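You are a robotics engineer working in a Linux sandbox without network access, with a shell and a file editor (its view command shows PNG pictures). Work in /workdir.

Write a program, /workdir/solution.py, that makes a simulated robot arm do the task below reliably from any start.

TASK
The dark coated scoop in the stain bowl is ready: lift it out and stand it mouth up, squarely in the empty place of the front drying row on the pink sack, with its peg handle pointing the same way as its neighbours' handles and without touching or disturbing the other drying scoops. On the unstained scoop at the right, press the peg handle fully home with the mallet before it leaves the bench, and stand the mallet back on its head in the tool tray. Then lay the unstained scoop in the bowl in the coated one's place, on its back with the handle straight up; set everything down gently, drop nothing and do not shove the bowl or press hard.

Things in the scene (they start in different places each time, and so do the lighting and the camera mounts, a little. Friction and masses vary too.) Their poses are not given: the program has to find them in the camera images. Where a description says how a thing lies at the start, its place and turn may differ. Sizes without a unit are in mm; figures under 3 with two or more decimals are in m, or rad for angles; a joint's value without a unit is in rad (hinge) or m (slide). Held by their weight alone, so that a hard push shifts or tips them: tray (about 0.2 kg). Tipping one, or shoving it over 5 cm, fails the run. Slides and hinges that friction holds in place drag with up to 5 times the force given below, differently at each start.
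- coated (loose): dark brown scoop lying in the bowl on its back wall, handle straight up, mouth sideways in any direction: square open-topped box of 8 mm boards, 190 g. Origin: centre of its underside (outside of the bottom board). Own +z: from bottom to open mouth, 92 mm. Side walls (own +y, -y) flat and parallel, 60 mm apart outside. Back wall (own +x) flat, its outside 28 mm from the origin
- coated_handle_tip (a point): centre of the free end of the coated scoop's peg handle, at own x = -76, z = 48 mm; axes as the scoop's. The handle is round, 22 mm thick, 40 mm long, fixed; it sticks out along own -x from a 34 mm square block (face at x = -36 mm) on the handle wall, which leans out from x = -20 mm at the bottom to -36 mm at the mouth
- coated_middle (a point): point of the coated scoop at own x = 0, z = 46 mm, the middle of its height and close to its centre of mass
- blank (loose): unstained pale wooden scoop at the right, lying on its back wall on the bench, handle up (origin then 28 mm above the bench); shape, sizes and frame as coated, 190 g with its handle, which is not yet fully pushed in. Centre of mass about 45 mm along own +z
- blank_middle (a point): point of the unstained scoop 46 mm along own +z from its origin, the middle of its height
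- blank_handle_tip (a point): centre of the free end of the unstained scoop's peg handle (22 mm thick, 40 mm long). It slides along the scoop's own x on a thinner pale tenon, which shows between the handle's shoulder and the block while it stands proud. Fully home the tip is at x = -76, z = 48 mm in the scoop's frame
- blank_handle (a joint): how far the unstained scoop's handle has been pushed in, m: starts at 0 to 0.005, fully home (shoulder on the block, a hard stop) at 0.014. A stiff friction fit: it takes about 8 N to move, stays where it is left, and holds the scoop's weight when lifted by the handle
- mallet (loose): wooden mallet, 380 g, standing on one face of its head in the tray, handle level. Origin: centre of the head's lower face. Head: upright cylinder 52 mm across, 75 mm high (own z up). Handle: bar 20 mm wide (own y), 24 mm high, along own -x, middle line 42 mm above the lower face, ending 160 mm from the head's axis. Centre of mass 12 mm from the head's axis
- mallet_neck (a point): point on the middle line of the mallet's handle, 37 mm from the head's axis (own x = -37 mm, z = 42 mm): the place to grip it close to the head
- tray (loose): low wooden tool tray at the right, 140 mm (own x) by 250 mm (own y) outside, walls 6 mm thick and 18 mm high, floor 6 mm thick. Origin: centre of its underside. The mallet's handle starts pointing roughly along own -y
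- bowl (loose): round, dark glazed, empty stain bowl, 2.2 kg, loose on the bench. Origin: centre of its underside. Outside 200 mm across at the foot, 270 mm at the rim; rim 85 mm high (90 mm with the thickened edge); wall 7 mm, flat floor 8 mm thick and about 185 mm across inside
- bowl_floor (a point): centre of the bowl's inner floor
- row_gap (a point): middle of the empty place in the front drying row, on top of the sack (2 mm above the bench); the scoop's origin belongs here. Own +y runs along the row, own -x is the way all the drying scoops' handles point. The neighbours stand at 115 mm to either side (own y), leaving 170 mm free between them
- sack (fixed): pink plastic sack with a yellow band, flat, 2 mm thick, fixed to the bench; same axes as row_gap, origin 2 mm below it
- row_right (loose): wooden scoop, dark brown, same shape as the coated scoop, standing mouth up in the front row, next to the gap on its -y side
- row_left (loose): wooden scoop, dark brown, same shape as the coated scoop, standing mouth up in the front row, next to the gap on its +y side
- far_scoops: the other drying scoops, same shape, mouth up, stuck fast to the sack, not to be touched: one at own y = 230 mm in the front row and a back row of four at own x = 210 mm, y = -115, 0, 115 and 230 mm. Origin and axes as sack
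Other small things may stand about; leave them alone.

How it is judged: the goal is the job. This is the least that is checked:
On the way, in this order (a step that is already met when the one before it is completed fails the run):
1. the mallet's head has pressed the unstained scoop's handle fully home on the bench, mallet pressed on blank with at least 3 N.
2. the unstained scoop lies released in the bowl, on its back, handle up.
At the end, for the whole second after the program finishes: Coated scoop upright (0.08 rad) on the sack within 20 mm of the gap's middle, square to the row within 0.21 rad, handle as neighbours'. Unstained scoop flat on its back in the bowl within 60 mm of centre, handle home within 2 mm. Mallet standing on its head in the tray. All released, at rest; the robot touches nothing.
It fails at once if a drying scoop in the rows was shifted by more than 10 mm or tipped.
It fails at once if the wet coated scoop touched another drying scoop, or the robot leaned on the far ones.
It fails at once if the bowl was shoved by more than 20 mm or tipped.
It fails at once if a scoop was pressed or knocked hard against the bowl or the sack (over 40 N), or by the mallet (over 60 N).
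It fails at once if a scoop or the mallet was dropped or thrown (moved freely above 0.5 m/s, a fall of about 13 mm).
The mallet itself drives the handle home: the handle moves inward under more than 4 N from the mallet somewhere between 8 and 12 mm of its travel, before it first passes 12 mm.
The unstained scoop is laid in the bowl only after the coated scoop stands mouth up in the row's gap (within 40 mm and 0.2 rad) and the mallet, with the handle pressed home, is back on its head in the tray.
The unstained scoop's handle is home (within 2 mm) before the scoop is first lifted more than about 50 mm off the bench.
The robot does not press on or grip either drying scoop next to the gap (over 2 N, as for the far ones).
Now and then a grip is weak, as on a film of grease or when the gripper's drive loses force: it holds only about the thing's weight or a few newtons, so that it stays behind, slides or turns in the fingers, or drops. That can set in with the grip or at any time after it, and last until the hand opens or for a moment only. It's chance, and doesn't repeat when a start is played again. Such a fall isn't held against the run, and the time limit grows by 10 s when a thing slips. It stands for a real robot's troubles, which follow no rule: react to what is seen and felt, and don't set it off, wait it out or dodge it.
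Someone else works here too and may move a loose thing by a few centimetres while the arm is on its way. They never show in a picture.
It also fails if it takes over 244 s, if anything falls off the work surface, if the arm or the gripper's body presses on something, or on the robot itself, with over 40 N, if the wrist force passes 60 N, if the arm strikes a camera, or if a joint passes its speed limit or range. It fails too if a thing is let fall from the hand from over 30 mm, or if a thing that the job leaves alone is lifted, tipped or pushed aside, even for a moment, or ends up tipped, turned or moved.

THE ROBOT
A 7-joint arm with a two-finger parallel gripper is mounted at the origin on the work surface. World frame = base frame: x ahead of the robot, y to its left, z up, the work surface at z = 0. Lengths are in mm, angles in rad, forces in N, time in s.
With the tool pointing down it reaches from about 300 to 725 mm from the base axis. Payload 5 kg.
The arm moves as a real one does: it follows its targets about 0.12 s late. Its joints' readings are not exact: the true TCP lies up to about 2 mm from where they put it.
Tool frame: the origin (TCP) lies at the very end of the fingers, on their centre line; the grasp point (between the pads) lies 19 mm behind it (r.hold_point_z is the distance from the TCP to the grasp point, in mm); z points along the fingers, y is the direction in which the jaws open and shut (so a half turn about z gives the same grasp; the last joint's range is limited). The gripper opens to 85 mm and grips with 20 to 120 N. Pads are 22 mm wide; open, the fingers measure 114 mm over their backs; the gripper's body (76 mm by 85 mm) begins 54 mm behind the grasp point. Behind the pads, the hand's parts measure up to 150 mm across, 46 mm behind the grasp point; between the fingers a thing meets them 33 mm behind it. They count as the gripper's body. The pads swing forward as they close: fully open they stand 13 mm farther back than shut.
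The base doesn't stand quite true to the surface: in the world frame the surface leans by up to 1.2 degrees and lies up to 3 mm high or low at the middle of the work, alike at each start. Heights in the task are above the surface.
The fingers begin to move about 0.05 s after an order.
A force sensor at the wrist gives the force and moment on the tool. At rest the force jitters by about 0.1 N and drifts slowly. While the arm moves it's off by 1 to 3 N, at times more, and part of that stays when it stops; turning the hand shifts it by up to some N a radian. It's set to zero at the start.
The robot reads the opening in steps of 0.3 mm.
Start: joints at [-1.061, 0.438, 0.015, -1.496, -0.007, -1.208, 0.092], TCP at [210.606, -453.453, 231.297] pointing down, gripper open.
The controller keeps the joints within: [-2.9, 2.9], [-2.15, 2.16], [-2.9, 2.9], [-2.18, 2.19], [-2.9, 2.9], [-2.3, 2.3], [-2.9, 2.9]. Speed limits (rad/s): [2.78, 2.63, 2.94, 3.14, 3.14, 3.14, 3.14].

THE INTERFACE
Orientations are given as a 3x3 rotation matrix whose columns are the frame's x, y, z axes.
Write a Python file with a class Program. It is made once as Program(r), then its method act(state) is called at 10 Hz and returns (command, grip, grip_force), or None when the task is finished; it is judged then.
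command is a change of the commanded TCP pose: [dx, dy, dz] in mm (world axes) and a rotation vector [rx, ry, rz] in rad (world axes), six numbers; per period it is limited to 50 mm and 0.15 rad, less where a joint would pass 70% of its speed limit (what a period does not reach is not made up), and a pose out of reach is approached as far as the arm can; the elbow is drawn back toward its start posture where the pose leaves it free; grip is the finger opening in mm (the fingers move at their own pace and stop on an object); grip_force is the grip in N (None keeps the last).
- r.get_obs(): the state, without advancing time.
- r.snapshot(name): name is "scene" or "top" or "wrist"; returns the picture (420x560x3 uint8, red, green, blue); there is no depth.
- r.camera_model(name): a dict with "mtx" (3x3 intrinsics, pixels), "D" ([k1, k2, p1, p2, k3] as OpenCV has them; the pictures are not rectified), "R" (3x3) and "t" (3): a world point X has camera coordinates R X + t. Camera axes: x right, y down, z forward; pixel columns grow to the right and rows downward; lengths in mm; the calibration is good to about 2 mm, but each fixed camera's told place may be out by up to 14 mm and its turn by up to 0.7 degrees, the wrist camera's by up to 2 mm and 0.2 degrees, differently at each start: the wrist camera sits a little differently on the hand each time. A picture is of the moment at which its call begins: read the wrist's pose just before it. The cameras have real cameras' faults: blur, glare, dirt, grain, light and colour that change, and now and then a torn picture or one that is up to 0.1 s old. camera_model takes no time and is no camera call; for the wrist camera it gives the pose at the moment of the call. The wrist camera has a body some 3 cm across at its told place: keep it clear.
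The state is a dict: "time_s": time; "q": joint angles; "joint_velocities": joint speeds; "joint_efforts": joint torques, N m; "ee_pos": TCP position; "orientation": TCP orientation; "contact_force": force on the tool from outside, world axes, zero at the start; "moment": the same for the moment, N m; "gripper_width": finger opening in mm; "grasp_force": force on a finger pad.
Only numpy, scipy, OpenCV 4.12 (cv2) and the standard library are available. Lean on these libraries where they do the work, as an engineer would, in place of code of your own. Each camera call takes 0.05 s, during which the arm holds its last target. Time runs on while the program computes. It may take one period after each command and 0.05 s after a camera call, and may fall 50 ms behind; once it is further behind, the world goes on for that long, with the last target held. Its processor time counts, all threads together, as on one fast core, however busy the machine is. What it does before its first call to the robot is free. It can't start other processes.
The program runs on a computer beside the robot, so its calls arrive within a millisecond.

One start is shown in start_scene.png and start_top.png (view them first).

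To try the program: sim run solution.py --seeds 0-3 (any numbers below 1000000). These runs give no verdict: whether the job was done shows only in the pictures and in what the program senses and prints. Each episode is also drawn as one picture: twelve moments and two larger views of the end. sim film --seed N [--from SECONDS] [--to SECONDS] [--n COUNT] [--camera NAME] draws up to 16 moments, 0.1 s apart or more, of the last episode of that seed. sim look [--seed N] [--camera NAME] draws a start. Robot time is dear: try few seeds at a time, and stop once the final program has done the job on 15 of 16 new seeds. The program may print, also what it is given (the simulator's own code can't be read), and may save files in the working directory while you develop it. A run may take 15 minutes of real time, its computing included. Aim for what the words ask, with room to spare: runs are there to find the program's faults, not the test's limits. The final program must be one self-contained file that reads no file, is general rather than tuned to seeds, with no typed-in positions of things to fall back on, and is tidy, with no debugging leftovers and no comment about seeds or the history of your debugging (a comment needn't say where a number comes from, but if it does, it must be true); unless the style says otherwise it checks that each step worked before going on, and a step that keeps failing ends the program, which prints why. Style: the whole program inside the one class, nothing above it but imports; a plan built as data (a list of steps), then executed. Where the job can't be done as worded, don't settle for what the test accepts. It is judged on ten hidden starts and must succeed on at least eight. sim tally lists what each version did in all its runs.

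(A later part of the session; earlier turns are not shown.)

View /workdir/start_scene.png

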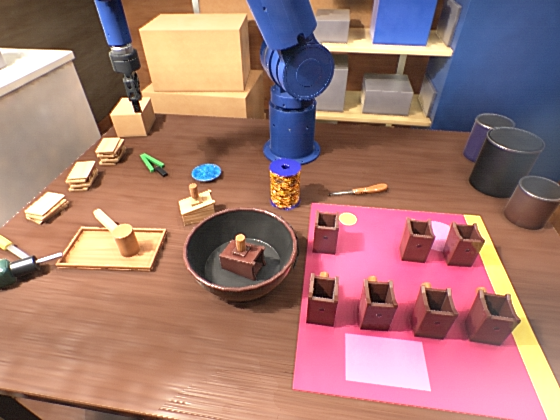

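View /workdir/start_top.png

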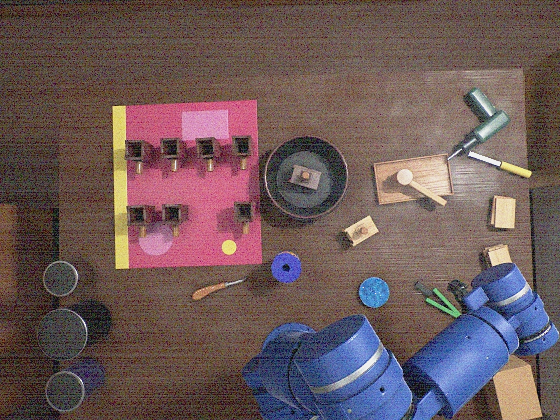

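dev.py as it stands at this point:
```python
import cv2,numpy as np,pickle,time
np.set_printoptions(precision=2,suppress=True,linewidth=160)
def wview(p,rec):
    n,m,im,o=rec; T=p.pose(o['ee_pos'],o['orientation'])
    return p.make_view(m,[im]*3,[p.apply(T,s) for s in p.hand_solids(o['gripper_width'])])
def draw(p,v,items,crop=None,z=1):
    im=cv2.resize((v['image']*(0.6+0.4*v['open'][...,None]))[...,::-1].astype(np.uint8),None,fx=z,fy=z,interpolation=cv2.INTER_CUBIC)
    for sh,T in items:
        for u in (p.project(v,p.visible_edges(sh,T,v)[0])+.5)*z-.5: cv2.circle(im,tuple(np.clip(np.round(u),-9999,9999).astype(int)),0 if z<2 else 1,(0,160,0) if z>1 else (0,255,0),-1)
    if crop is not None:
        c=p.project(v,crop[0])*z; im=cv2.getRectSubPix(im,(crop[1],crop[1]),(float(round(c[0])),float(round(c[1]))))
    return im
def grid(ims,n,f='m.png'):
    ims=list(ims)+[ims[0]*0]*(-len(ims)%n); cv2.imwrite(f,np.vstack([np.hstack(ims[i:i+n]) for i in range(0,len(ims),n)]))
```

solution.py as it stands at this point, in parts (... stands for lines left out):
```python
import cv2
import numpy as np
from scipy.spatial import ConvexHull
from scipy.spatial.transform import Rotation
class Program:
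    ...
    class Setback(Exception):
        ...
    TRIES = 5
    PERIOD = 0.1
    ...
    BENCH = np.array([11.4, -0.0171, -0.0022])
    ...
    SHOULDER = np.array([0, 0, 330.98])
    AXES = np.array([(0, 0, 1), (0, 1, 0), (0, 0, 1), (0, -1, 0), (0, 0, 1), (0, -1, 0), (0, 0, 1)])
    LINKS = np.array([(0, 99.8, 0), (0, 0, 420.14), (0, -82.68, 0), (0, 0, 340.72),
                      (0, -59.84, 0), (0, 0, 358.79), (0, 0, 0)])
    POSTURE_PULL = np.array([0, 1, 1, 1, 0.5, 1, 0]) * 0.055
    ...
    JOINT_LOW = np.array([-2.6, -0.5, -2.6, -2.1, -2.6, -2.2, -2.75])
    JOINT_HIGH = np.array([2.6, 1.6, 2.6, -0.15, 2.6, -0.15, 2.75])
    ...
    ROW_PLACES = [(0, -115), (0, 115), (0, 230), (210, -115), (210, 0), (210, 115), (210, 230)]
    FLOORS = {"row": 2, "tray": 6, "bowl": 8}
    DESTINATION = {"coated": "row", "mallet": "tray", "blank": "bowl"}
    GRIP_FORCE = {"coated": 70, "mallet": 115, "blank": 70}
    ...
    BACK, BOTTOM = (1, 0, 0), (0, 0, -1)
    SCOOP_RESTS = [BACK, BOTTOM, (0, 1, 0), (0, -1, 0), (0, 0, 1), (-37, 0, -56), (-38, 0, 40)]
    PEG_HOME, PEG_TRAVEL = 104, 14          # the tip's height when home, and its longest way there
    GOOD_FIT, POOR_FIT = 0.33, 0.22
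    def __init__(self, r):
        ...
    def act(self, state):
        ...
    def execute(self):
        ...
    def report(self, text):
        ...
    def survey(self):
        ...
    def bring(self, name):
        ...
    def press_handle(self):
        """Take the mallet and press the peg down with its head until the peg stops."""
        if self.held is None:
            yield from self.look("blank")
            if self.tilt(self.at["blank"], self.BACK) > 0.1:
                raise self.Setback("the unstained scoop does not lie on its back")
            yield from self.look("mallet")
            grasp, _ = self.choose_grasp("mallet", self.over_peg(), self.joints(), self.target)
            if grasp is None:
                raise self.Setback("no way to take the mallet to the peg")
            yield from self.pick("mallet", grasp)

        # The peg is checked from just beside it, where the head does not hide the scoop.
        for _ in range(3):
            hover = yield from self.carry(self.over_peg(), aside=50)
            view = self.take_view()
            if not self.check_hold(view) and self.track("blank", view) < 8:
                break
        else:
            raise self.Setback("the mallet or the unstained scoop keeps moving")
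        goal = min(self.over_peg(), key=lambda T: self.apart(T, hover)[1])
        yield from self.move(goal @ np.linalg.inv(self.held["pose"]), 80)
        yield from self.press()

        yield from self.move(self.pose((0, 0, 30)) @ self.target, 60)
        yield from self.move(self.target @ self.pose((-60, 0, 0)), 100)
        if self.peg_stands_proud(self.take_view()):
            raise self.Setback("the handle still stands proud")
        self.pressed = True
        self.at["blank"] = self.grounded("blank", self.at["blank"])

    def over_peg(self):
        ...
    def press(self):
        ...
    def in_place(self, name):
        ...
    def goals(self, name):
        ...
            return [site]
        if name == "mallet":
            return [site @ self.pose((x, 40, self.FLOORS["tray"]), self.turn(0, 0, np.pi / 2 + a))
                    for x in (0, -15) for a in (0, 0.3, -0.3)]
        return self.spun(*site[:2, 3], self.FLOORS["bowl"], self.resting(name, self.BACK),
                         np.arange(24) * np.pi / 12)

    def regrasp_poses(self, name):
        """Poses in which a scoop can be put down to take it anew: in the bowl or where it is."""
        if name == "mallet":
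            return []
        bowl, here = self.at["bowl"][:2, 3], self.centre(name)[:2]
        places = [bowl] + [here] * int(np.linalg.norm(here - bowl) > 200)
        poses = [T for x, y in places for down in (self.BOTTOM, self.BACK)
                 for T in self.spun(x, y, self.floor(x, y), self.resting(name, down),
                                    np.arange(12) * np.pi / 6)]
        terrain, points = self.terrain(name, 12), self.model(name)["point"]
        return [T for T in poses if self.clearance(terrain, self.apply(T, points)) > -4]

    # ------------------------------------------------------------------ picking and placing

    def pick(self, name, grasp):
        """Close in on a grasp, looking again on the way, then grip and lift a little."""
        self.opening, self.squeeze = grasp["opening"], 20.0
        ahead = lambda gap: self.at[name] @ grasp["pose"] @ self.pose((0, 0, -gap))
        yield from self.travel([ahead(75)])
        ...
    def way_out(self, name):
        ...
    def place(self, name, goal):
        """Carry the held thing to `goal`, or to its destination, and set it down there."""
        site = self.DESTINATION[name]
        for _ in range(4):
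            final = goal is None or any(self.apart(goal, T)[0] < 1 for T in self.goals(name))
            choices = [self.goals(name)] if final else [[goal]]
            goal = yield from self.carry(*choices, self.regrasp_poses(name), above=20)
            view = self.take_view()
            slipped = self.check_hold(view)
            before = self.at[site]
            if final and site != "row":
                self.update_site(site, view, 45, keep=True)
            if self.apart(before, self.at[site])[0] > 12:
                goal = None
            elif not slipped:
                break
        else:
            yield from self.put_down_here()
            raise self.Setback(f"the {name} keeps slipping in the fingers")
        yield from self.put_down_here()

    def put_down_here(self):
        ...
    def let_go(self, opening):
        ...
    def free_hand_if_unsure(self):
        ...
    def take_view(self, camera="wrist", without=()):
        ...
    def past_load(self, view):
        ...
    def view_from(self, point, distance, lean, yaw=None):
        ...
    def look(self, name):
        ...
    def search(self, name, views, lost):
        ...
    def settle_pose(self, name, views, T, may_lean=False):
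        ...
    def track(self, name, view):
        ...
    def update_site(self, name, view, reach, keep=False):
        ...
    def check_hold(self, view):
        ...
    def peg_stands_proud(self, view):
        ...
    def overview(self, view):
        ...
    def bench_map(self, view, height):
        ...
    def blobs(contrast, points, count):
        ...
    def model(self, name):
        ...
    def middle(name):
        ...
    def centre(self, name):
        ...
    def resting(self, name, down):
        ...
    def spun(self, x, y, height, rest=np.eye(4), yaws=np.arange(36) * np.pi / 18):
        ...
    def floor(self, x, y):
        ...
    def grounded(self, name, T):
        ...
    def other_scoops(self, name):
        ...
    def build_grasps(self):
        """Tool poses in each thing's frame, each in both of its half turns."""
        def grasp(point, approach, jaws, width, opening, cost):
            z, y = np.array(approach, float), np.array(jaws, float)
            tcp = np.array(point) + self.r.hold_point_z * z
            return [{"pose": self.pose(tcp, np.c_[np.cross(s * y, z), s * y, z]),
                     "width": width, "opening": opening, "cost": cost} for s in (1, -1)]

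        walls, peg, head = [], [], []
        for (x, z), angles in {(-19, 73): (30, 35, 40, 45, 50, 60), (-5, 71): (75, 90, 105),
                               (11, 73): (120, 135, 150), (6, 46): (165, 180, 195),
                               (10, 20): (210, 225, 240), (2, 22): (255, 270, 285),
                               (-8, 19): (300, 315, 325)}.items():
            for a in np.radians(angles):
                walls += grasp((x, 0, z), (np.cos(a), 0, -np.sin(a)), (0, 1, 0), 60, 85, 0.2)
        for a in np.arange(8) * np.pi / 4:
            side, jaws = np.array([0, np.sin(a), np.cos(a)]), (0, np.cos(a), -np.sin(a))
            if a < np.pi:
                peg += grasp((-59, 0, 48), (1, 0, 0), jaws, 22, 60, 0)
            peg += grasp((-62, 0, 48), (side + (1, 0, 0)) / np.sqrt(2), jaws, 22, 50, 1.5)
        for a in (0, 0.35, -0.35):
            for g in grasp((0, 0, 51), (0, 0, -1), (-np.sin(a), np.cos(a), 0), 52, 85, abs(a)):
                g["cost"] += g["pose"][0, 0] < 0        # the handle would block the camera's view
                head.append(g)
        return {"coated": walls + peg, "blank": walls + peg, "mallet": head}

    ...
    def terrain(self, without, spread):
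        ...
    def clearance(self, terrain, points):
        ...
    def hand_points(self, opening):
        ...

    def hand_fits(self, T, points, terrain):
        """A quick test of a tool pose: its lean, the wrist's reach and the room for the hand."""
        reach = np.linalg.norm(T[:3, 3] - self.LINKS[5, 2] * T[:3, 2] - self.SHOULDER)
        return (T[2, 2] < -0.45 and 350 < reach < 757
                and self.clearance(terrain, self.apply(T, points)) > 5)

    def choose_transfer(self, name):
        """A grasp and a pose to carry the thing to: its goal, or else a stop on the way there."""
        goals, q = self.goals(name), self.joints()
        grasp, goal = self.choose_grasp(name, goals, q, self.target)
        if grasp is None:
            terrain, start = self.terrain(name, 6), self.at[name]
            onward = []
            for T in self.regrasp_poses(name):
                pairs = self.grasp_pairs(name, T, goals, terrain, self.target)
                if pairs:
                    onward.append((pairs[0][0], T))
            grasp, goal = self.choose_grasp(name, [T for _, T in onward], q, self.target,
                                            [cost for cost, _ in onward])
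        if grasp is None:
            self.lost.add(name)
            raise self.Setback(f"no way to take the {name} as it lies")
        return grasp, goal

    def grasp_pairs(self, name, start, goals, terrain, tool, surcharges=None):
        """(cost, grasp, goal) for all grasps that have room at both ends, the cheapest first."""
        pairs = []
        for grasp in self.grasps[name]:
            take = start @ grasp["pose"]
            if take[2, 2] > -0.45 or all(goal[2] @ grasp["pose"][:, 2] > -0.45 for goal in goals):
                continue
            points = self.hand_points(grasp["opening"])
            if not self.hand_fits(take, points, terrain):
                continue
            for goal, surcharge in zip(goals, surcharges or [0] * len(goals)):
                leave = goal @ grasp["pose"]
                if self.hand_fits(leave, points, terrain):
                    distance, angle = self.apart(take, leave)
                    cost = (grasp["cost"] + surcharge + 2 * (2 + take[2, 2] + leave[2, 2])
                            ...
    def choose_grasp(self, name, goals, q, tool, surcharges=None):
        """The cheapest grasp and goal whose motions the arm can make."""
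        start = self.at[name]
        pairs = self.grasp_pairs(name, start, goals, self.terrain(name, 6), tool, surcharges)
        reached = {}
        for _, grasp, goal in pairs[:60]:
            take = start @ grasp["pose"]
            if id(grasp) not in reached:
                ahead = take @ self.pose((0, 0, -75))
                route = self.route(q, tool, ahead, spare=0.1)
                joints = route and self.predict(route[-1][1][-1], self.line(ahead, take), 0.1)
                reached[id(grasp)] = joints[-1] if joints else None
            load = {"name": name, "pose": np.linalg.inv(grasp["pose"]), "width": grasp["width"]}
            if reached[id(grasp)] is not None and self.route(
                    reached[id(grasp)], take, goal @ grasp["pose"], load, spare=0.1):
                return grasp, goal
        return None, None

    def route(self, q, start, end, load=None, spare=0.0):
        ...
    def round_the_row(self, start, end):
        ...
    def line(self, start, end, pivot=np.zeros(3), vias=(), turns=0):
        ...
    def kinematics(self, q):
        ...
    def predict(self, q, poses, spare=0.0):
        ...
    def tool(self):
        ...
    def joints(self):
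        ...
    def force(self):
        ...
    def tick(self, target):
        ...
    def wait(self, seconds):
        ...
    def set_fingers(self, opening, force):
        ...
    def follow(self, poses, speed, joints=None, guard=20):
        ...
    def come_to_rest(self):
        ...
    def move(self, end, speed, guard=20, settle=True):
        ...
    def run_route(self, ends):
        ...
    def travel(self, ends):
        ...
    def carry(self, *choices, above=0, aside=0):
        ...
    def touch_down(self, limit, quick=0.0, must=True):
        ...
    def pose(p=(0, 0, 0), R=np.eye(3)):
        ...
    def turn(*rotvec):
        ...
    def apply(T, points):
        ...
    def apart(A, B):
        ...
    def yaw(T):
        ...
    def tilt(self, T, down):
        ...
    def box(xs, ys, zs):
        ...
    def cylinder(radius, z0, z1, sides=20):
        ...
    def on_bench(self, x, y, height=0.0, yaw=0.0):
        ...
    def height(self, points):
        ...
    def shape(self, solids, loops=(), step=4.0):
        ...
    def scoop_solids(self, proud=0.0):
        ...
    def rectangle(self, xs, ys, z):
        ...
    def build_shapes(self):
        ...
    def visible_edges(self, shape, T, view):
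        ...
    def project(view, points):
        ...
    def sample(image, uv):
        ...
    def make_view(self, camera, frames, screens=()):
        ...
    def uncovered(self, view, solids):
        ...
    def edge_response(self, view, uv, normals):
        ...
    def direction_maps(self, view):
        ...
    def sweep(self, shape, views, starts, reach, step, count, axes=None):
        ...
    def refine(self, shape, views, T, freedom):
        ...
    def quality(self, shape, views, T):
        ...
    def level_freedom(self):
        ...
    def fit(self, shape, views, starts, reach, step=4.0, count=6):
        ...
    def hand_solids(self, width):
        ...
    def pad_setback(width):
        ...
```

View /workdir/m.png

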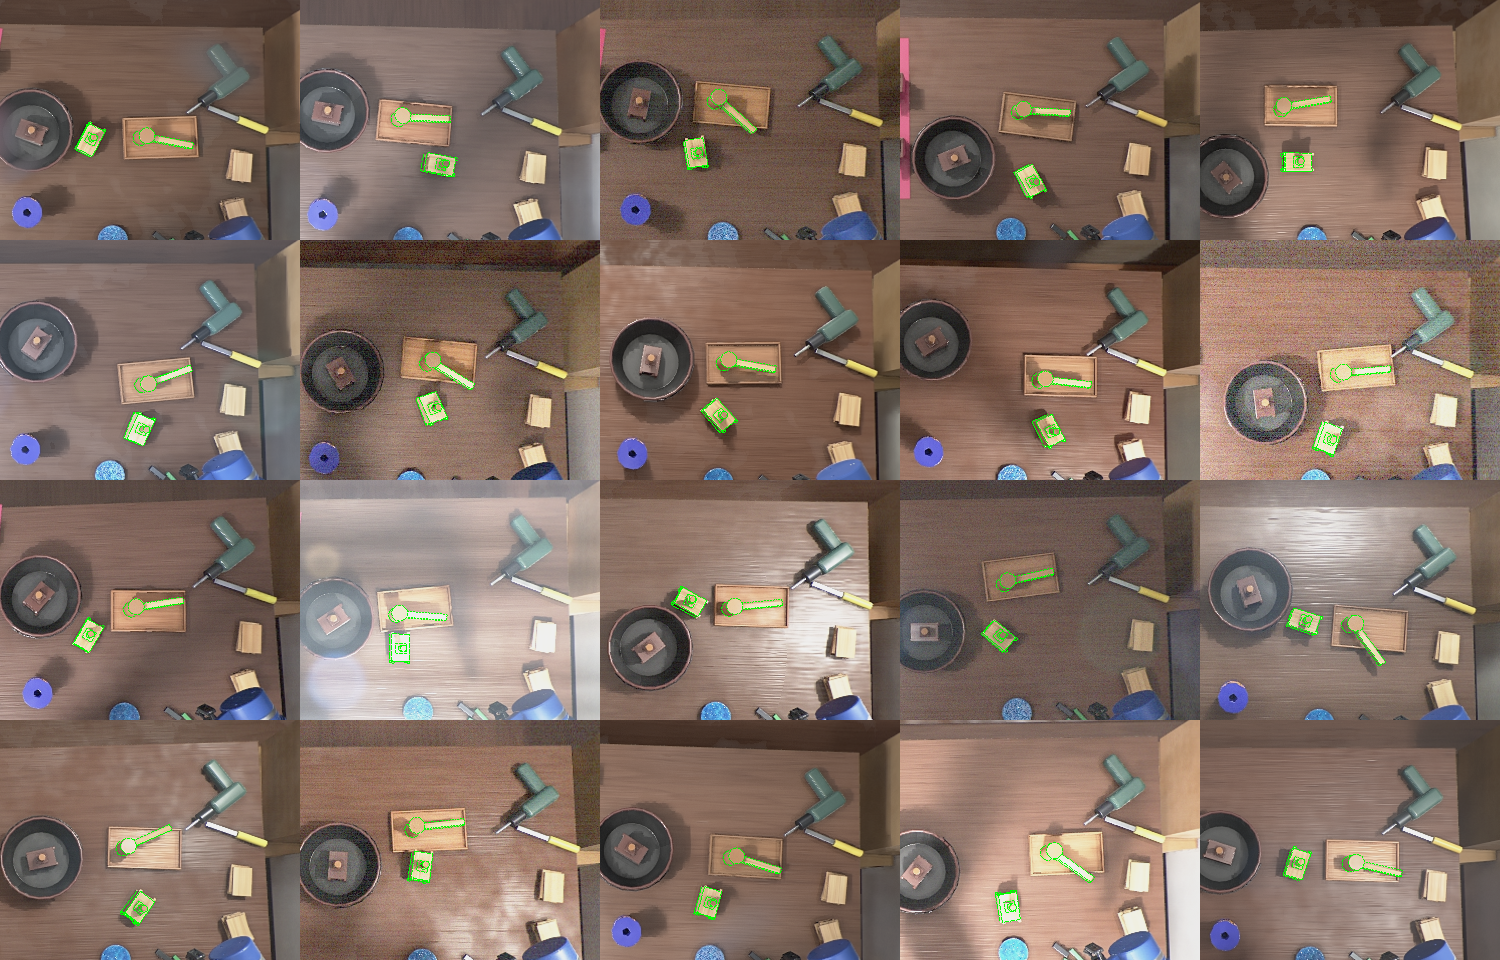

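```bash
cd /workdir; cat > t5.py <<'E'
from dev import *; from solution import Program
import sys,copy
ATS=pickle.load(open('data/ats.pkl','rb')); d=pickle.load(open('data/s00.pkl','rb'))
class R:
    hold_point_z=18.7
    def get_obs(s): return d[0][3]
p=Program(R())
def setq(q):
    T,_=p.kinematics(q); p.target=T; p.state=dict(p.state,q=q,ee_pos=T[:3,3],orientation=T[:3,:3])
def fake(poses,speed,joints=None,guard=0):
    if joints is None: joints=p.predict(p.joints(),poses)
    if joints is None: raise p.Setback('move')
    setq(joints[-1]); yield
p.follow=fake; p.come_to_rest=lambda:iter(())
run=lambda g:list(g)
def desc(g):
    G=g['pose']; return f"{'w' if g['width']==60 else 'p' if g['width']==22 else 'h'}{np.degrees(np.arctan2(-G[2,2],G[0,2])):.0f}"
def transfer(name):
    out=''
    for st in range(3):
        run(p.view_from(p.centre(name),125,.3)); t=time.time(); g,goal=p.choose_transfer(name); out+=f"{desc(g)}({time.time()-t:.1f}) "
        take=p.at[name]@g['pose']; run(p.travel([take@p.pose((0,0,-75))])); run(p.move(take,1)); run(p.move(p.pose((0,0,14))@take,1))
        p.held=dict(name=name,pose=np.linalg.inv(g['pose']),width=g['width'],sure=True)
        assert [x for x in [0] if run(p.travel([p.pose((0,0,20))@goal@g['pose']])) is not None]
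        run(p.move(goal@g['pose'],1)); p.held=None; p.at[name]=goal; run(p.move(p.target@p.pose((0,0,-65)),1))
        if p.in_place(name): return out
    return out+'NOTDONE'
if __name__=='__main__':
  for k in range(int(sys.argv[1]),20,4):
    res=[]
    for yaw in np.arange(8)*np.pi/4+k*.1:
        p.at=copy.deepcopy(ATS[k]); p.held=None; setq(p.home)
        p.at['coated']=p.on_bench(*(p.at['bowl'][:2,3]+np.random.uniform(-10,10,2)),8,yaw)@p.resting('coated',p.BACK)
        try:
            x,y,_=p.apply(p.at['row'],(50,0,0)); run(p.view_from(p.on_bench(x,y,50)[:3,3],210,0,p.yaw(p.at['row'])))
            res.append(transfer('coated'))
        except p.Setback as e: res.append('FAIL '+str(e))
    p.held=None
    try:
        run(p.view_from(p.centre('blank'),125,.3));run(p.view_from(p.centre('mallet'),125,.3))
        g,_=p.choose_grasp('mallet',p.over_peg(),p.joints(),p.target); res.append(f"mallet {g and g['cost']}")
        res.append(transfer('mallet')); res.append(transfer('blank'))
    except p.Setback as e: res.append('FAIL '+str(e))
    print(k,ATS[k]['bowl'][:2,3],' | '.join(res))
E
for i in 0 1 2 3; do OMP_NUM_THREADS=1 python3 t5.py $i > o$i.txt 2>&1 & done; wait; cat o?.txt
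```

```text
0 [567.8    9.04] p-0(0.2) p35(0.1)  | p35(0.2)  | w40(0.1)  | p45(0.2)  | p-0(0.5) p-0(0.5) p-0(0.4) NOTDONE | p-0(0.5) p-0(0.6) p-0(0.6) NOTDONE | p-0(0.5) p-0(0.6) p-0(0.6) NOTDONE | p-0(0.5) p-0(0.3) p-0(0.3) NOTDONE | mallet 0 | h90(0.1)  | p-0(0.1) 
4 [425.97  19.11] p35(0.4)  | w40(0.2)  | w35(0.1)  | p-0(0.3) w40(0.1)  | FAIL the arm has no way there | p35(0.3)  | p35(0.4)  | p35(0.3)  | mallet 0 | h90(0.0)  | p-0(0.1) 
8 [665.22   6.43] p35(0.1)  | p45(0.3)  | p-0(0.8) p-0(0.6) p-0(0.8) NOTDONE | p-0(0.6) p-0(0.7) p-0(0.7) NOTDONE | p-0(0.6) p-0(0.6) p-0(0.6) NOTDONE | p-0(0.6) p-0(0.7) p-0(0.7) NOTDONE | p-0(0.2) p-0(0.6) p-0(0.6) NOTDONE | p-0(0.2) p-0(0.6) p-0(0.6) NOTDONE | mallet 0 | h90(0.0)  | w30(0.1) 
12 [434.99 -31.38] w40(0.2)  | p45(0.2)  | p-0(0.3) p-0(0.5) p-0(0.5) NOTDONE | p-0(0.4) p-0(0.6) p-0(0.6) NOTDONE | p-0(0.9) p-0(0.6) p-0(0.7) NOTDONE | p35(0.5)  | p35(0.3)  | p35(0.3)  | mallet 0 | h90(0.0)  | p-0(0.1) 
16 [517.77  -4.19] FAIL move | FAIL move | p-0(0.3) p-0(0.5) p-0(0.5) NOTDONE | p-0(0.8) p-0(0.6) p-0(0.6) NOTDONE | p35(0.4)  | p-0(0.6) p-0(0.5) p-0(0.5) NOTDONE | p35(0.2)  | p35(0.2)  | FAIL the arm has no way there
1 [622.2   23.91] p-0(0.3) p35(0.1)  | p35(0.1)  | FAIL move | FAIL move | p-0(0.5) p-0(0.5) p-0(0.5) NOTDONE | p-0(0.6) p-0(0.6) p-0(0.6) NOTDONE | p-0(0.5) p-0(0.5) p-0(0.5) NOTDONE | p-0(0.2) p-0(0.4) p-0(0.5) NOTDONE | mallet 0 | h90(0.1)  | w30(0.1) 
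5 [650.47 -22.33] p-0(0.4) w40(0.1)  | w35(0.2)  | p45(0.4)  | p-0(0.7) p-0(0.6) p-0(0.7) NOTDONE | p-0(0.6) p-0(0.7) p-0(0.7) NOTDONE | p-0(0.6) p-0(0.6) p-0(0.6) NOTDONE | p-0(0.3) p-0(0.7) p-0(0.9) NOTDONE | p-0(0.3) p-0(0.7) p-0(0.7) NOTDONE | mallet 0 | h90(0.0)  | w30(0.1) 
9 [485.12 -84.76] FAIL move | FAIL move | FAIL move | p-0(0.5) p-0(0.5) p-0(0.5) NOTDONE | p-0(0.6) p-0(0.6) p-0(0.6) NOTDONE | p-0(0.6) p-0(0.7) p-0(0.8) NOTDONE | p-0(0.6) p-0(0.8) p-0(0.7) NOTDONE | p35(0.3)  | FAIL the arm has no way there
13 [498.06  51.6 ] w30(0.1)  | w40(0.1)  | p-0(0.3) p-0(0.4) p-0(0.4) NOTDONE | p-0(0.4) p35(0.3)  | p35(0.3)  | p-0(1.0) p-0(0.8) p-0(0.9) NOTDONE | p-0(0.7) p-0(0.7) p-0(0.7) NOTDONE | p35(0.3)  | mallet 0 | h90(0.0)  | p-0(0.1) 
17 [554.03  15.5 ] FAIL move | p-0(0.5) p-0(0.6) p-0(0.5) NOTDONE | p-0(0.4) p-0(0.6) p-0(0.6) NOTDONE | p-0(0.6) p-0(0.6) p-0(0.6) NOTDONE | p-0(0.6) p-0(0.6) p-0(0.6) NOTDONE | p-0(0.4) p-0(0.3) p-0(0.3) NOTDONE | p-0(0.4) p35(0.1)  | FAIL move | FAIL the arm has no way there
2 [656.8    9.07] FAIL move | p35(0.1)  | FAIL move | p-0(0.5) p-0(0.5) p-0(0.5) NOTDONE | p-0(0.5) p-0(0.6) p-0(0.6) NOTDONE | p-0(0.6) p-0(0.5) p-0(0.5) NOTDONE | p-0(0.5) p-0(0.6) p-0(0.6) NOTDONE | p-0(0.3) p-0(0.6) p-0(0.6) NOTDONE | mallet 0 | h90(0.0)  | w30(0.1) 
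6 [573.71 -36.74] p35(0.1)  | p35(0.5)  | FAIL move | p-0(0.5) p-0(0.5) p-0(0.5) NOTDONE | p-0(0.6) p-0(0.6) p-0(0.6) NOTDONE | p-0(0.5) p-0(0.6) p-0(0.5) NOTDONE | p-0(0.4) p-0(0.6) p-0(0.6) NOTDONE | p-0(0.3) p35(0.1)  | FAIL the arm has no way there
10 [610.67   7.57] p35(0.1)  | FAIL move | p-0(0.5) p-0(0.5) p-0(0.5) NOTDONE | p-0(0.5) p-0(0.6) p-0(0.6) NOTDONE | p-0(0.6) p-0(0.6) p-0(0.6) NOTDONE | p-0(0.6) p-0(0.4) p-0(0.4) NOTDONE | p-0(0.3) p-0(0.4) p-0(0.4) NOTDONE | p-0(0.3) p35(0.2)  | mallet 0 | h90(0.0)  | p-0(0.1) 
14 [645.75 -22.3 ] p35(0.2)  | p-0(0.6) p-0(0.6) p-0(0.6) NOTDONE | p-0(0.5) p-0(0.5) p-0(0.5) NOTDONE | p-0(0.6) p-0(0.6) p-0(0.6) NOTDONE | p-0(0.6) p-0(0.7) p-0(0.6) NOTDONE | p-0(0.2) p-0(0.6) p-0(0.6) NOTDONE | p-0(0.3) p-0(0.6) p-0(0.6) NOTDONE | p35(0.1)  | FAIL the arm has no way there
18 [491.74  56.05] w40(0.1)  | p-0(0.3) p-0(0.3) p-0(0.4) NOTDONE | p-0(0.3) p-0(0.6) p-0(0.6) NOTDONE | p-0(0.6) p-0(0.6) p-0(0.8) NOTDONE | p-0(0.5) p-0(0.8) p-0(0.7) NOTDONE | p-0(0.7) p-0(0.8) p-0(0.7) NOTDONE | p35(0.3)  | w30(0.1)  | FAIL the arm has no way there
3 [454.86 -80.21] p35(0.0)  | w35(0.4) w90(0.1)  | p-0(0.3) w40(0.5) w90(0.0)  | p-0(0.2) p-0(0.3) p-0(0.3) NOTDONE | p-0(0.3) w40(0.3) w90(0.0)  | w45(0.4) w90(0.0)  | w35(0.4) w90(0.0)  | p35(0.0)  | FAIL the arm has no way there
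7 [608.77 -38.35] p35(0.1)  | w40(0.1)  | p45(0.2)  | p-0(0.5) p-0(0.5) p-0(0.5) NOTDONE | p-0(0.9) p-0(1.0) p-0(0.9) NOTDONE | p-0(0.7) p-0(0.7) p-0(0.6) NOTDONE | p-0(0.3) p-0(0.3) p-0(0.3) NOTDONE | p-0(0.2) p-0(0.3) p-0(0.3) NOTDONE | mallet 0 | h90(0.0)  | w30(0.1) 
11 [503.44  18.98] FAIL move | FAIL move | p-0(0.3) p-0(0.3) p-0(0.4) NOTDONE | p-0(0.4) p-0(0.6) p-0(0.6) NOTDONE | p-0(0.9) p-0(0.7) p-0(0.7) NOTDONE | p-0(0.8) p-0(0.8) p-0(0.6) NOTDONE | p-0(0.6) p-0(0.6) p-0(0.6) NOTDONE | p35(0.2)  | FAIL the arm has no way there
15 [550.32 -24.08] w35(0.1)  | p45(0.2)  | p-0(0.6) p-0(0.4) p-0(0.4) NOTDONE | p-0(0.6) p-0(0.6) p-0(0.6) NOTDONE | p-0(0.5) p-0(0.7) p-0(0.7) NOTDONE | p-0(0.6) p-0(0.4) p-0(0.4) NOTDONE | p-0(0.4) p-0(0.4) p-0(0.4) NOTDONE | p35(0.3)  | FAIL the arm has no way there
19 [582.02  46.68] w40(0.1)  | p-0(0.8) p-0(0.8) p-0(0.7) NOTDONE | p-0(0.6) p-0(0.6) p-0(0.7) NOTDONE | p-0(0.7) p-0(0.7) p-0(0.7) NOTDONE | p-0(0.7) p-0(0.7) p-0(0.7) NOTDONE | p-0(0.3) p-0(0.7) p-0(0.7) NOTDONE | p-0(0.3) w30(0.2)  | w30(0.2)  | FAIL the arm has no way there
```

```bash
cd /workdir; python3 - <<'E'
s=open('task.txt').read()
a=s.index("    def regrasp_poses("); b=s.index("    # ------------------------------------------------------------------ picking")
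s=s[:a]+'''    def stops(self, name):
        """Lists of poses to put a scoop down in for a new grasp, the more useful first: mouth up,
        or on its back with the mouth sideways to the arm; in the bowl or where the scoop is."""
        if name == "mallet":
            return []
        bowl, here = self.at["bowl"][:2, 3], self.centre(name)[:2]
        places = [bowl] + [here] * int(np.linalg.norm(here - bowl) > 200)
        terrain, points = self.terrain(name, 12), self.model(name)["point"]
        lists = []
        for down, yaws in ((self.BOTTOM, np.arange(24) * np.pi / 12), (self.BACK, np.array([-1.6, 1.6]))):
            poses = [T for x, y in places for T in self.spun(
                x, y, self.floor(x, y), self.resting(name, down), np.arctan2(y, x) + yaws)]
            lists.append([T for T in poses if self.clearance(terrain, self.apply(T, points)) > -4])
        return lists if name == "coated" else lists[1:]

'''+s[b:]
s=s.replace("self.carry(*choices, self.regrasp_poses(name), above=20)","self.carry(*choices, *self.stops(name), above=20)")
a=s.index("    def choose_transfer("); b=s.index("        reached = {}")
s=s[:a]+'''    def choose_transfer(self, name):
        """A grasp and a pose to carry the thing to: its goal, or else a stop on the way there."""
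        choices = [self.goals(name)] + self.stops(name)
        for awkward in (False, True):
            for goals in choices:
                grasp, goal = self.choose_grasp(name, goals, awkward)
                if grasp:
                    return grasp, goal
        self.lost.add(name)
        raise self.Setback(f"no way to take the {name} as it lies")

    def choose_grasp(self, name, goals, awkward=False):
        """The easiest grasp and goal with room for the hand at both ends and a route between."""
        start, terrain, pairs = self.at[name], self.terrain(name, 6), []
        for grasp in self.grasps[name]:
            take, points = start @ grasp["pose"], self.hand_points(grasp["opening"])
            if grasp["awkward"] != awkward or not self.hand_fits(take, points, terrain):
                continue
            for goal in goals:
                leave = goal @ grasp["pose"]
                if self.hand_fits(leave, points, terrain):
                    distance, angle = self.apart(take, leave)
                    cost = (grasp["cost"] + 3 * (take[2, 2] + leave[2, 2]) + distance / 500
                            + 0.2 * self.apart(self.target, take)[1] + 0.25 * angle)
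                    pairs.append((cost, grasp, goal))
        pairs.sort(key=lambda pair: pair[0])

'''+s[b:]
s=s.replace("self.route(q, tool, ahead, spare=0.1)","self.route(self.joints(), self.target, ahead, spare=0.1)")
s=s.replace('self.choose_grasp("mallet", self.over_peg(), self.joints(), self.target)','self.choose_grasp("mallet", self.over_peg())')
s=s.replace("width, opening, cost):","width, opening, cost=0.0, awkward=False):").replace('''"width": width, "opening": opening, "cost": cost} for s in (1, -1)]''','''"width": width, "opening": opening, "cost": cost, "awkward": awkward}
                    for s in (1, -1)]''').replace("jaws, 22, 50, 1.5)","jaws, 22, 50, awkward=True)").replace("jaws, 22, 60, 0)","jaws, 22, 60)")
open('task.txt','w').write(s)
t=open('t5.py').read()
t=t.replace("p.over_peg(),p.joints(),p.target)","p.over_peg())").replace("range(3)","range(4)").replace("raise p.Setback('move')","raise p.Setback(f'move {p.joints()}')").replace("'FAIL '+str(e)","'FAIL '+str(e)+str(p.joints())")
t=t.replace("run(p.move(goal@g['pose'],1));","run(p.move(goal@g['pose'],1)); Q.append(p.joints()); ").replace("run=lambda","Q=[]\nrun=lambda")
open('t5.py','w').write(t)
E
cat head.txt consts.txt task.txt vision.txt > solution.py
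for i in 0 1 2 3; do OMP_NUM_THREADS=1 python3 t5.py $i > o$i.txt 2>&1 & done; wait; cat o?.txt
```

```text
0 [567.8    9.04] p-0(0.1) w40(0.2) w90(0.1)  | p-0(0.2) w40(0.1)  | w40(0.1)  | w35(0.3) w90(0.1)  | p-0(0.2) w40(0.1)  | w35(0.3) w90(0.1)  | p-0(0.2) w40(0.3) w90(0.1)  | p-0(0.4) w40(0.3) w90(0.1)  | mallet 0 | h90(0.0)  | p-0(0.1) 
4 [425.97  19.11] w35(0.2) w90(0.1)  | w30(0.1)  | w40(0.1)  | p-0(0.1) w40(0.2)  | p-0(0.1) w40(0.4) w90(0.1)  | w40(0.3) w90(0.1)  | w35(0.3) w90(0.1)  | w35(0.3) w90(0.1)  | mallet 0 | h90(0.1)  | p-0(0.1) 
8 [665.22   6.43] p-0(0.1) w40(0.3) w90(0.1)  | w40(0.4) w90(0.1)  | w35(0.3) w90(0.1)  | p-0(0.3) w40(0.4) w90(0.1)  | w35(0.3) w90(0.1)  | w35(0.3) w90(0.1)  | p-0(0.1) w40(0.4) w90(0.1)  | p-0(0.1) w40(0.3) w90(0.1)  | mallet 0 | h90(0.1)  | p-0(0.1) 
12 [434.99 -31.38] w35(0.2)  | p-0(0.2) w40(0.2)  | p-0(0.1) w40(0.2)  | p-0(0.1) w40(0.4) w90(0.1)  | w40(0.3) w90(0.1)  | w35(0.3) w90(0.1)  | w35(0.2) w90(0.1)  | w35(0.2) w90(0.1)  | mallet 0 | h90(0.0)  | p-0(0.1) 
16 [517.77  -4.19] p-0(0.2) w40(0.3) w90(0.1)  | p-0(0.3) w40(0.3) w90(0.1)  | p-0(0.1) w40(0.3) w90(0.1)  | w40(0.2) w90(0.1)  | w40(0.3) w90(0.1)  | w35(0.4) w90(0.1)  | FAIL move [ 0.73  0.82  0.03 -2.07 -2.14 -0.72 -0.3 ][ 0.73  0.82  0.03 -2.07 -2.14 -0.72 -0.3 ] | FAIL the arm has no way there[ 0.66  1.03 -0.28 -1.47 -0.43 -1.04  2.31] | mallet 0 | h90(0.0)  | w30(0.2) 
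1 [622.2   23.91] p-0(0.1) w40(0.4) w90(0.1)  | p-0(0.1) w40(0.4) w90(0.1)  | w35(0.3) w90(0.1)  | w40(0.3) w90(0.1)  | p-0(0.3) w40(0.3) w90(0.1)  | FAIL move [ 0.44  1.44  0.05 -0.49 -0.71 -1.81 -0.85][ 0.44  1.44  0.05 -0.49 -0.71 -1.81 -0.85] | w40(0.3) w90(0.1)  | p-0(0.1) w40(0.3) w90(0.1)  | mallet 0 | h90(0.0)  | p-0(0.1) 
5 [650.47 -22.33] p-0(0.1) w40(0.1)  | w35(0.3) w90(0.1)  | w40(0.3) w90(0.1)  | p-0(0.3) w40(0.1)  | w40(0.3) w90(0.1)  | w40(0.3) w90(0.1)  | p-0(0.1) w40(0.3) w90(0.1)  | p-0(0.1) w40(0.3) w90(0.1)  | mallet 0 | h90(0.0)  | p-0(0.1) 
9 [485.12 -84.76] w35(0.3) w90(0.1)  | w40(0.4) w90(0.1)  | p-0(0.1) w40(0.4) w90(0.1)  | p-0(0.1) w40(0.3) w90(0.1)  | w35(0.3) w90(0.1)  | w35(0.3) w90(0.1)  | w35(0.4) w90(0.1)  | w35(0.3) w90(0.1)  | mallet 0 | h90(0.0)  | p-0(0.1) 
13 [498.06  51.6 ] w35(0.2)  | w40(0.1)  | p-0(0.1) w40(0.1)  | p-0(0.1) w40(0.3) w90(0.1)  | w40(0.3) w90(0.1)  | w40(0.4) w90(0.1)  | w35(0.3) w90(0.1)  | w35(0.3) w90(0.1)  | mallet 0 | h90(0.0)  | p-0(0.1) 
17 [554.03  15.5 ] FAIL move [ 0.71  0.83  0.04 -2.04 -2.14 -0.7  -0.33][ 0.71  0.83  0.04 -2.04 -2.14 -0.7  -0.33] | FAIL move [ 0.71  0.83  0.04 -2.04 -2.14 -0.71 -0.33][ 0.71  0.83  0.04 -2.04 -2.14 -0.71 -0.33] | p-0(0.2) w40(0.3) w90(0.1)  | FAIL move [ 0.39  1.38  0.06 -0.6  -0.57 -1.9  -0.63][ 0.39  1.38  0.06 -0.6  -0.57 -1.9  -0.63] | w35(0.3) w90(0.1)  | p-0(0.3) w40(0.3) w90(0.1)  | FAIL move [ 0.71  0.83  0.04 -2.04 -2.14 -0.7  -0.33][ 0.71  0.83  0.04 -2.04 -2.14 -0.7  -0.33] | w35(0.3) w90(0.1)  | mallet 0 | h90(0.0)  | p-0(0.1) 
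2 [656.8    9.07] p-0(0.2) w40(0.3) w90(0.1)  | p-0(0.1) w40(0.4) w90(0.1)  | w35(0.3) w90(0.1)  | p-0(0.3) w40(0.3) w90(0.1)  | p-0(0.2) w40(0.3) w90(0.1)  | w35(0.2) w90(0.1)  | w35(0.4) w90(0.1)  | p-0(0.2) w40(0.4) w90(0.1)  | mallet 0 | h90(0.0)  | p-0(0.1) 
6 [573.71 -36.74] p-0(0.3) w40(0.6) w90(0.1)  | w40(0.4) w90(0.1)  | w35(0.4) w90(0.1)  | p-0(0.3) w40(0.4) w90(0.1)  | FAIL move [ 0.29  1.38  0.03 -0.53 -0.51 -1.87 -0.68][ 0.29  1.38  0.03 -0.53 -0.51 -1.87 -0.68] | w40(0.3) w90(0.1)  | p-0(0.3) w40(0.3) w90(0.1)  | p-0(0.2) w40(0.5) w90(0.1)  | mallet 0 | h90(0.1)  | p-0(0.1) 
10 [610.67   7.57] p-0(0.3) w40(0.1)  | p-0(0.2) w40(0.1)  | p-0(0.3) w40(0.1)  | w40(0.3) w90(0.1)  | p-0(0.2) w40(0.4) w90(0.1)  | w35(0.3) w90(0.1)  | p-0(0.1) w40(0.3) w90(0.1)  | p-0(0.1) w40(0.1)  | FAIL the arm has no way there[ 0.81  0.73  0.06 -2.07 -1.86 -0.74 -0.47]
14 [645.75 -22.3 ] w40(0.3) w90(0.1)  | w40(0.3) w90(0.1)  | p-0(0.2) w40(0.4) w90(0.1)  | w45(0.3) w90(0.1)  | w40(0.4) w90(0.1)  | p-0(0.1) w40(0.4) w90(0.1)  | p-0(0.1) w40(0.4) w90(0.1)  | p-0(0.1) w40(0.5) w90(0.1)  | mallet 0 | h90(0.1)  | p-0(0.1) 
18 [491.74  56.05] w40(0.1)  | p-0(0.3) w40(0.2)  | p-0(0.1) w40(0.3) w90(0.1)  | w35(0.3) w90(0.1)  | w40(0.3) w90(0.1)  | w35(0.3) w90(0.1)  | p-0(0.3) w40(0.1)  | w30(0.1)  | FAIL the arm has no way there[ 1.04  0.87 -0.02 -2.05 -1.86 -0.94 -0.25]
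3 [454.86 -80.21] w35(0.2) w90(0.1)  | w35(0.1) w90(0.1)  | p-0(0.1) w40(0.1) w90(0.1)  | p-0(0.1) w40(0.1) w90(0.1)  | p-0(0.1) w40(0.1) w90(0.1)  | w40(0.1) w90(0.1)  | w35(0.1) w90(0.1)  | p-0(0.1) w40(0.1) w90(0.1)  | mallet 0 | h90(0.0)  | p-0(0.1) 
7 [608.77 -38.35] p-0(0.1) w40(0.1)  | w40(0.1)  | p-0(0.2) w40(0.1)  | p-0(0.3) w40(0.1)  | w45(0.3) w90(0.1)  | w40(0.3) w90(0.1)  | p-0(0.1) w40(0.3) w90(0.1)  | p-0(0.1) w40(0.3) w90(0.1)  | mallet 0 | h90(0.0)  | p-0(0.1) 
11 [503.44  18.98] FAIL move [ 0.91  0.84 -0.02 -2.03 -1.86 -0.73 -0.35][ 0.91  0.84 -0.02 -2.03 -1.86 -0.73 -0.35] | w35(0.3) w90(0.1)  | FAIL move [ 0.91  0.84 -0.02 -2.03 -1.86 -0.73 -0.35][ 0.91  0.84 -0.02 -2.03 -1.86 -0.73 -0.35] | p-0(0.1) w40(0.3) w90(0.1)  | w40(0.3) w90(0.1)  | w40(0.4) w90(0.1)  | w35(0.4) w90(0.1)  | FAIL move [ 0.91  0.84 -0.03 -2.03 -1.86 -0.73 -0.35][ 0.91  0.84 -0.03 -2.03 -1.86 -0.73 -0.35] | FAIL the arm has no way there[ 0.91  0.84 -0.03 -2.03 -1.86 -0.73 -0.35]
15 [550.32 -24.08] p-0(0.2) w40(0.1)  | FAIL move [-0.51  1.25  0.56 -0.66  0.15 -1.87  0.96][-0.51  1.25  0.56 -0.66  0.15 -1.87  0.96] | p-0(0.2) w40(0.1)  | FAIL move [ 0.33  1.37  0.02 -0.62 -0.53 -1.88 -0.63][ 0.33  1.37  0.02 -0.62 -0.53 -1.88 -0.63] | w40(0.4) w90(0.1)  | w35(0.3) w90(0.1)  | p-0(0.2) w40(0.3) w90(0.1)  | p-0(0.3) w40(0.1)  | FAIL the arm has no way there[ 0.94  0.78  0.03 -1.95 -1.65 -0.76 -0.57]
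19 [582.02  46.68] w35(0.1)  | p-0(0.3) w40(0.1)  | w35(0.2) w90(0.1)  | w35(0.2) w90(0.1)  | w35(0.3) w90(0.1)  | p-0(0.1) w40(0.4) w90(0.1)  | p-0(0.1) w40(0.1)  | w35(0.2)  | FAIL the arm has no way there[ 1.02  0.83  0.01 -1.96 -1.71 -0.85 -0.44]
```

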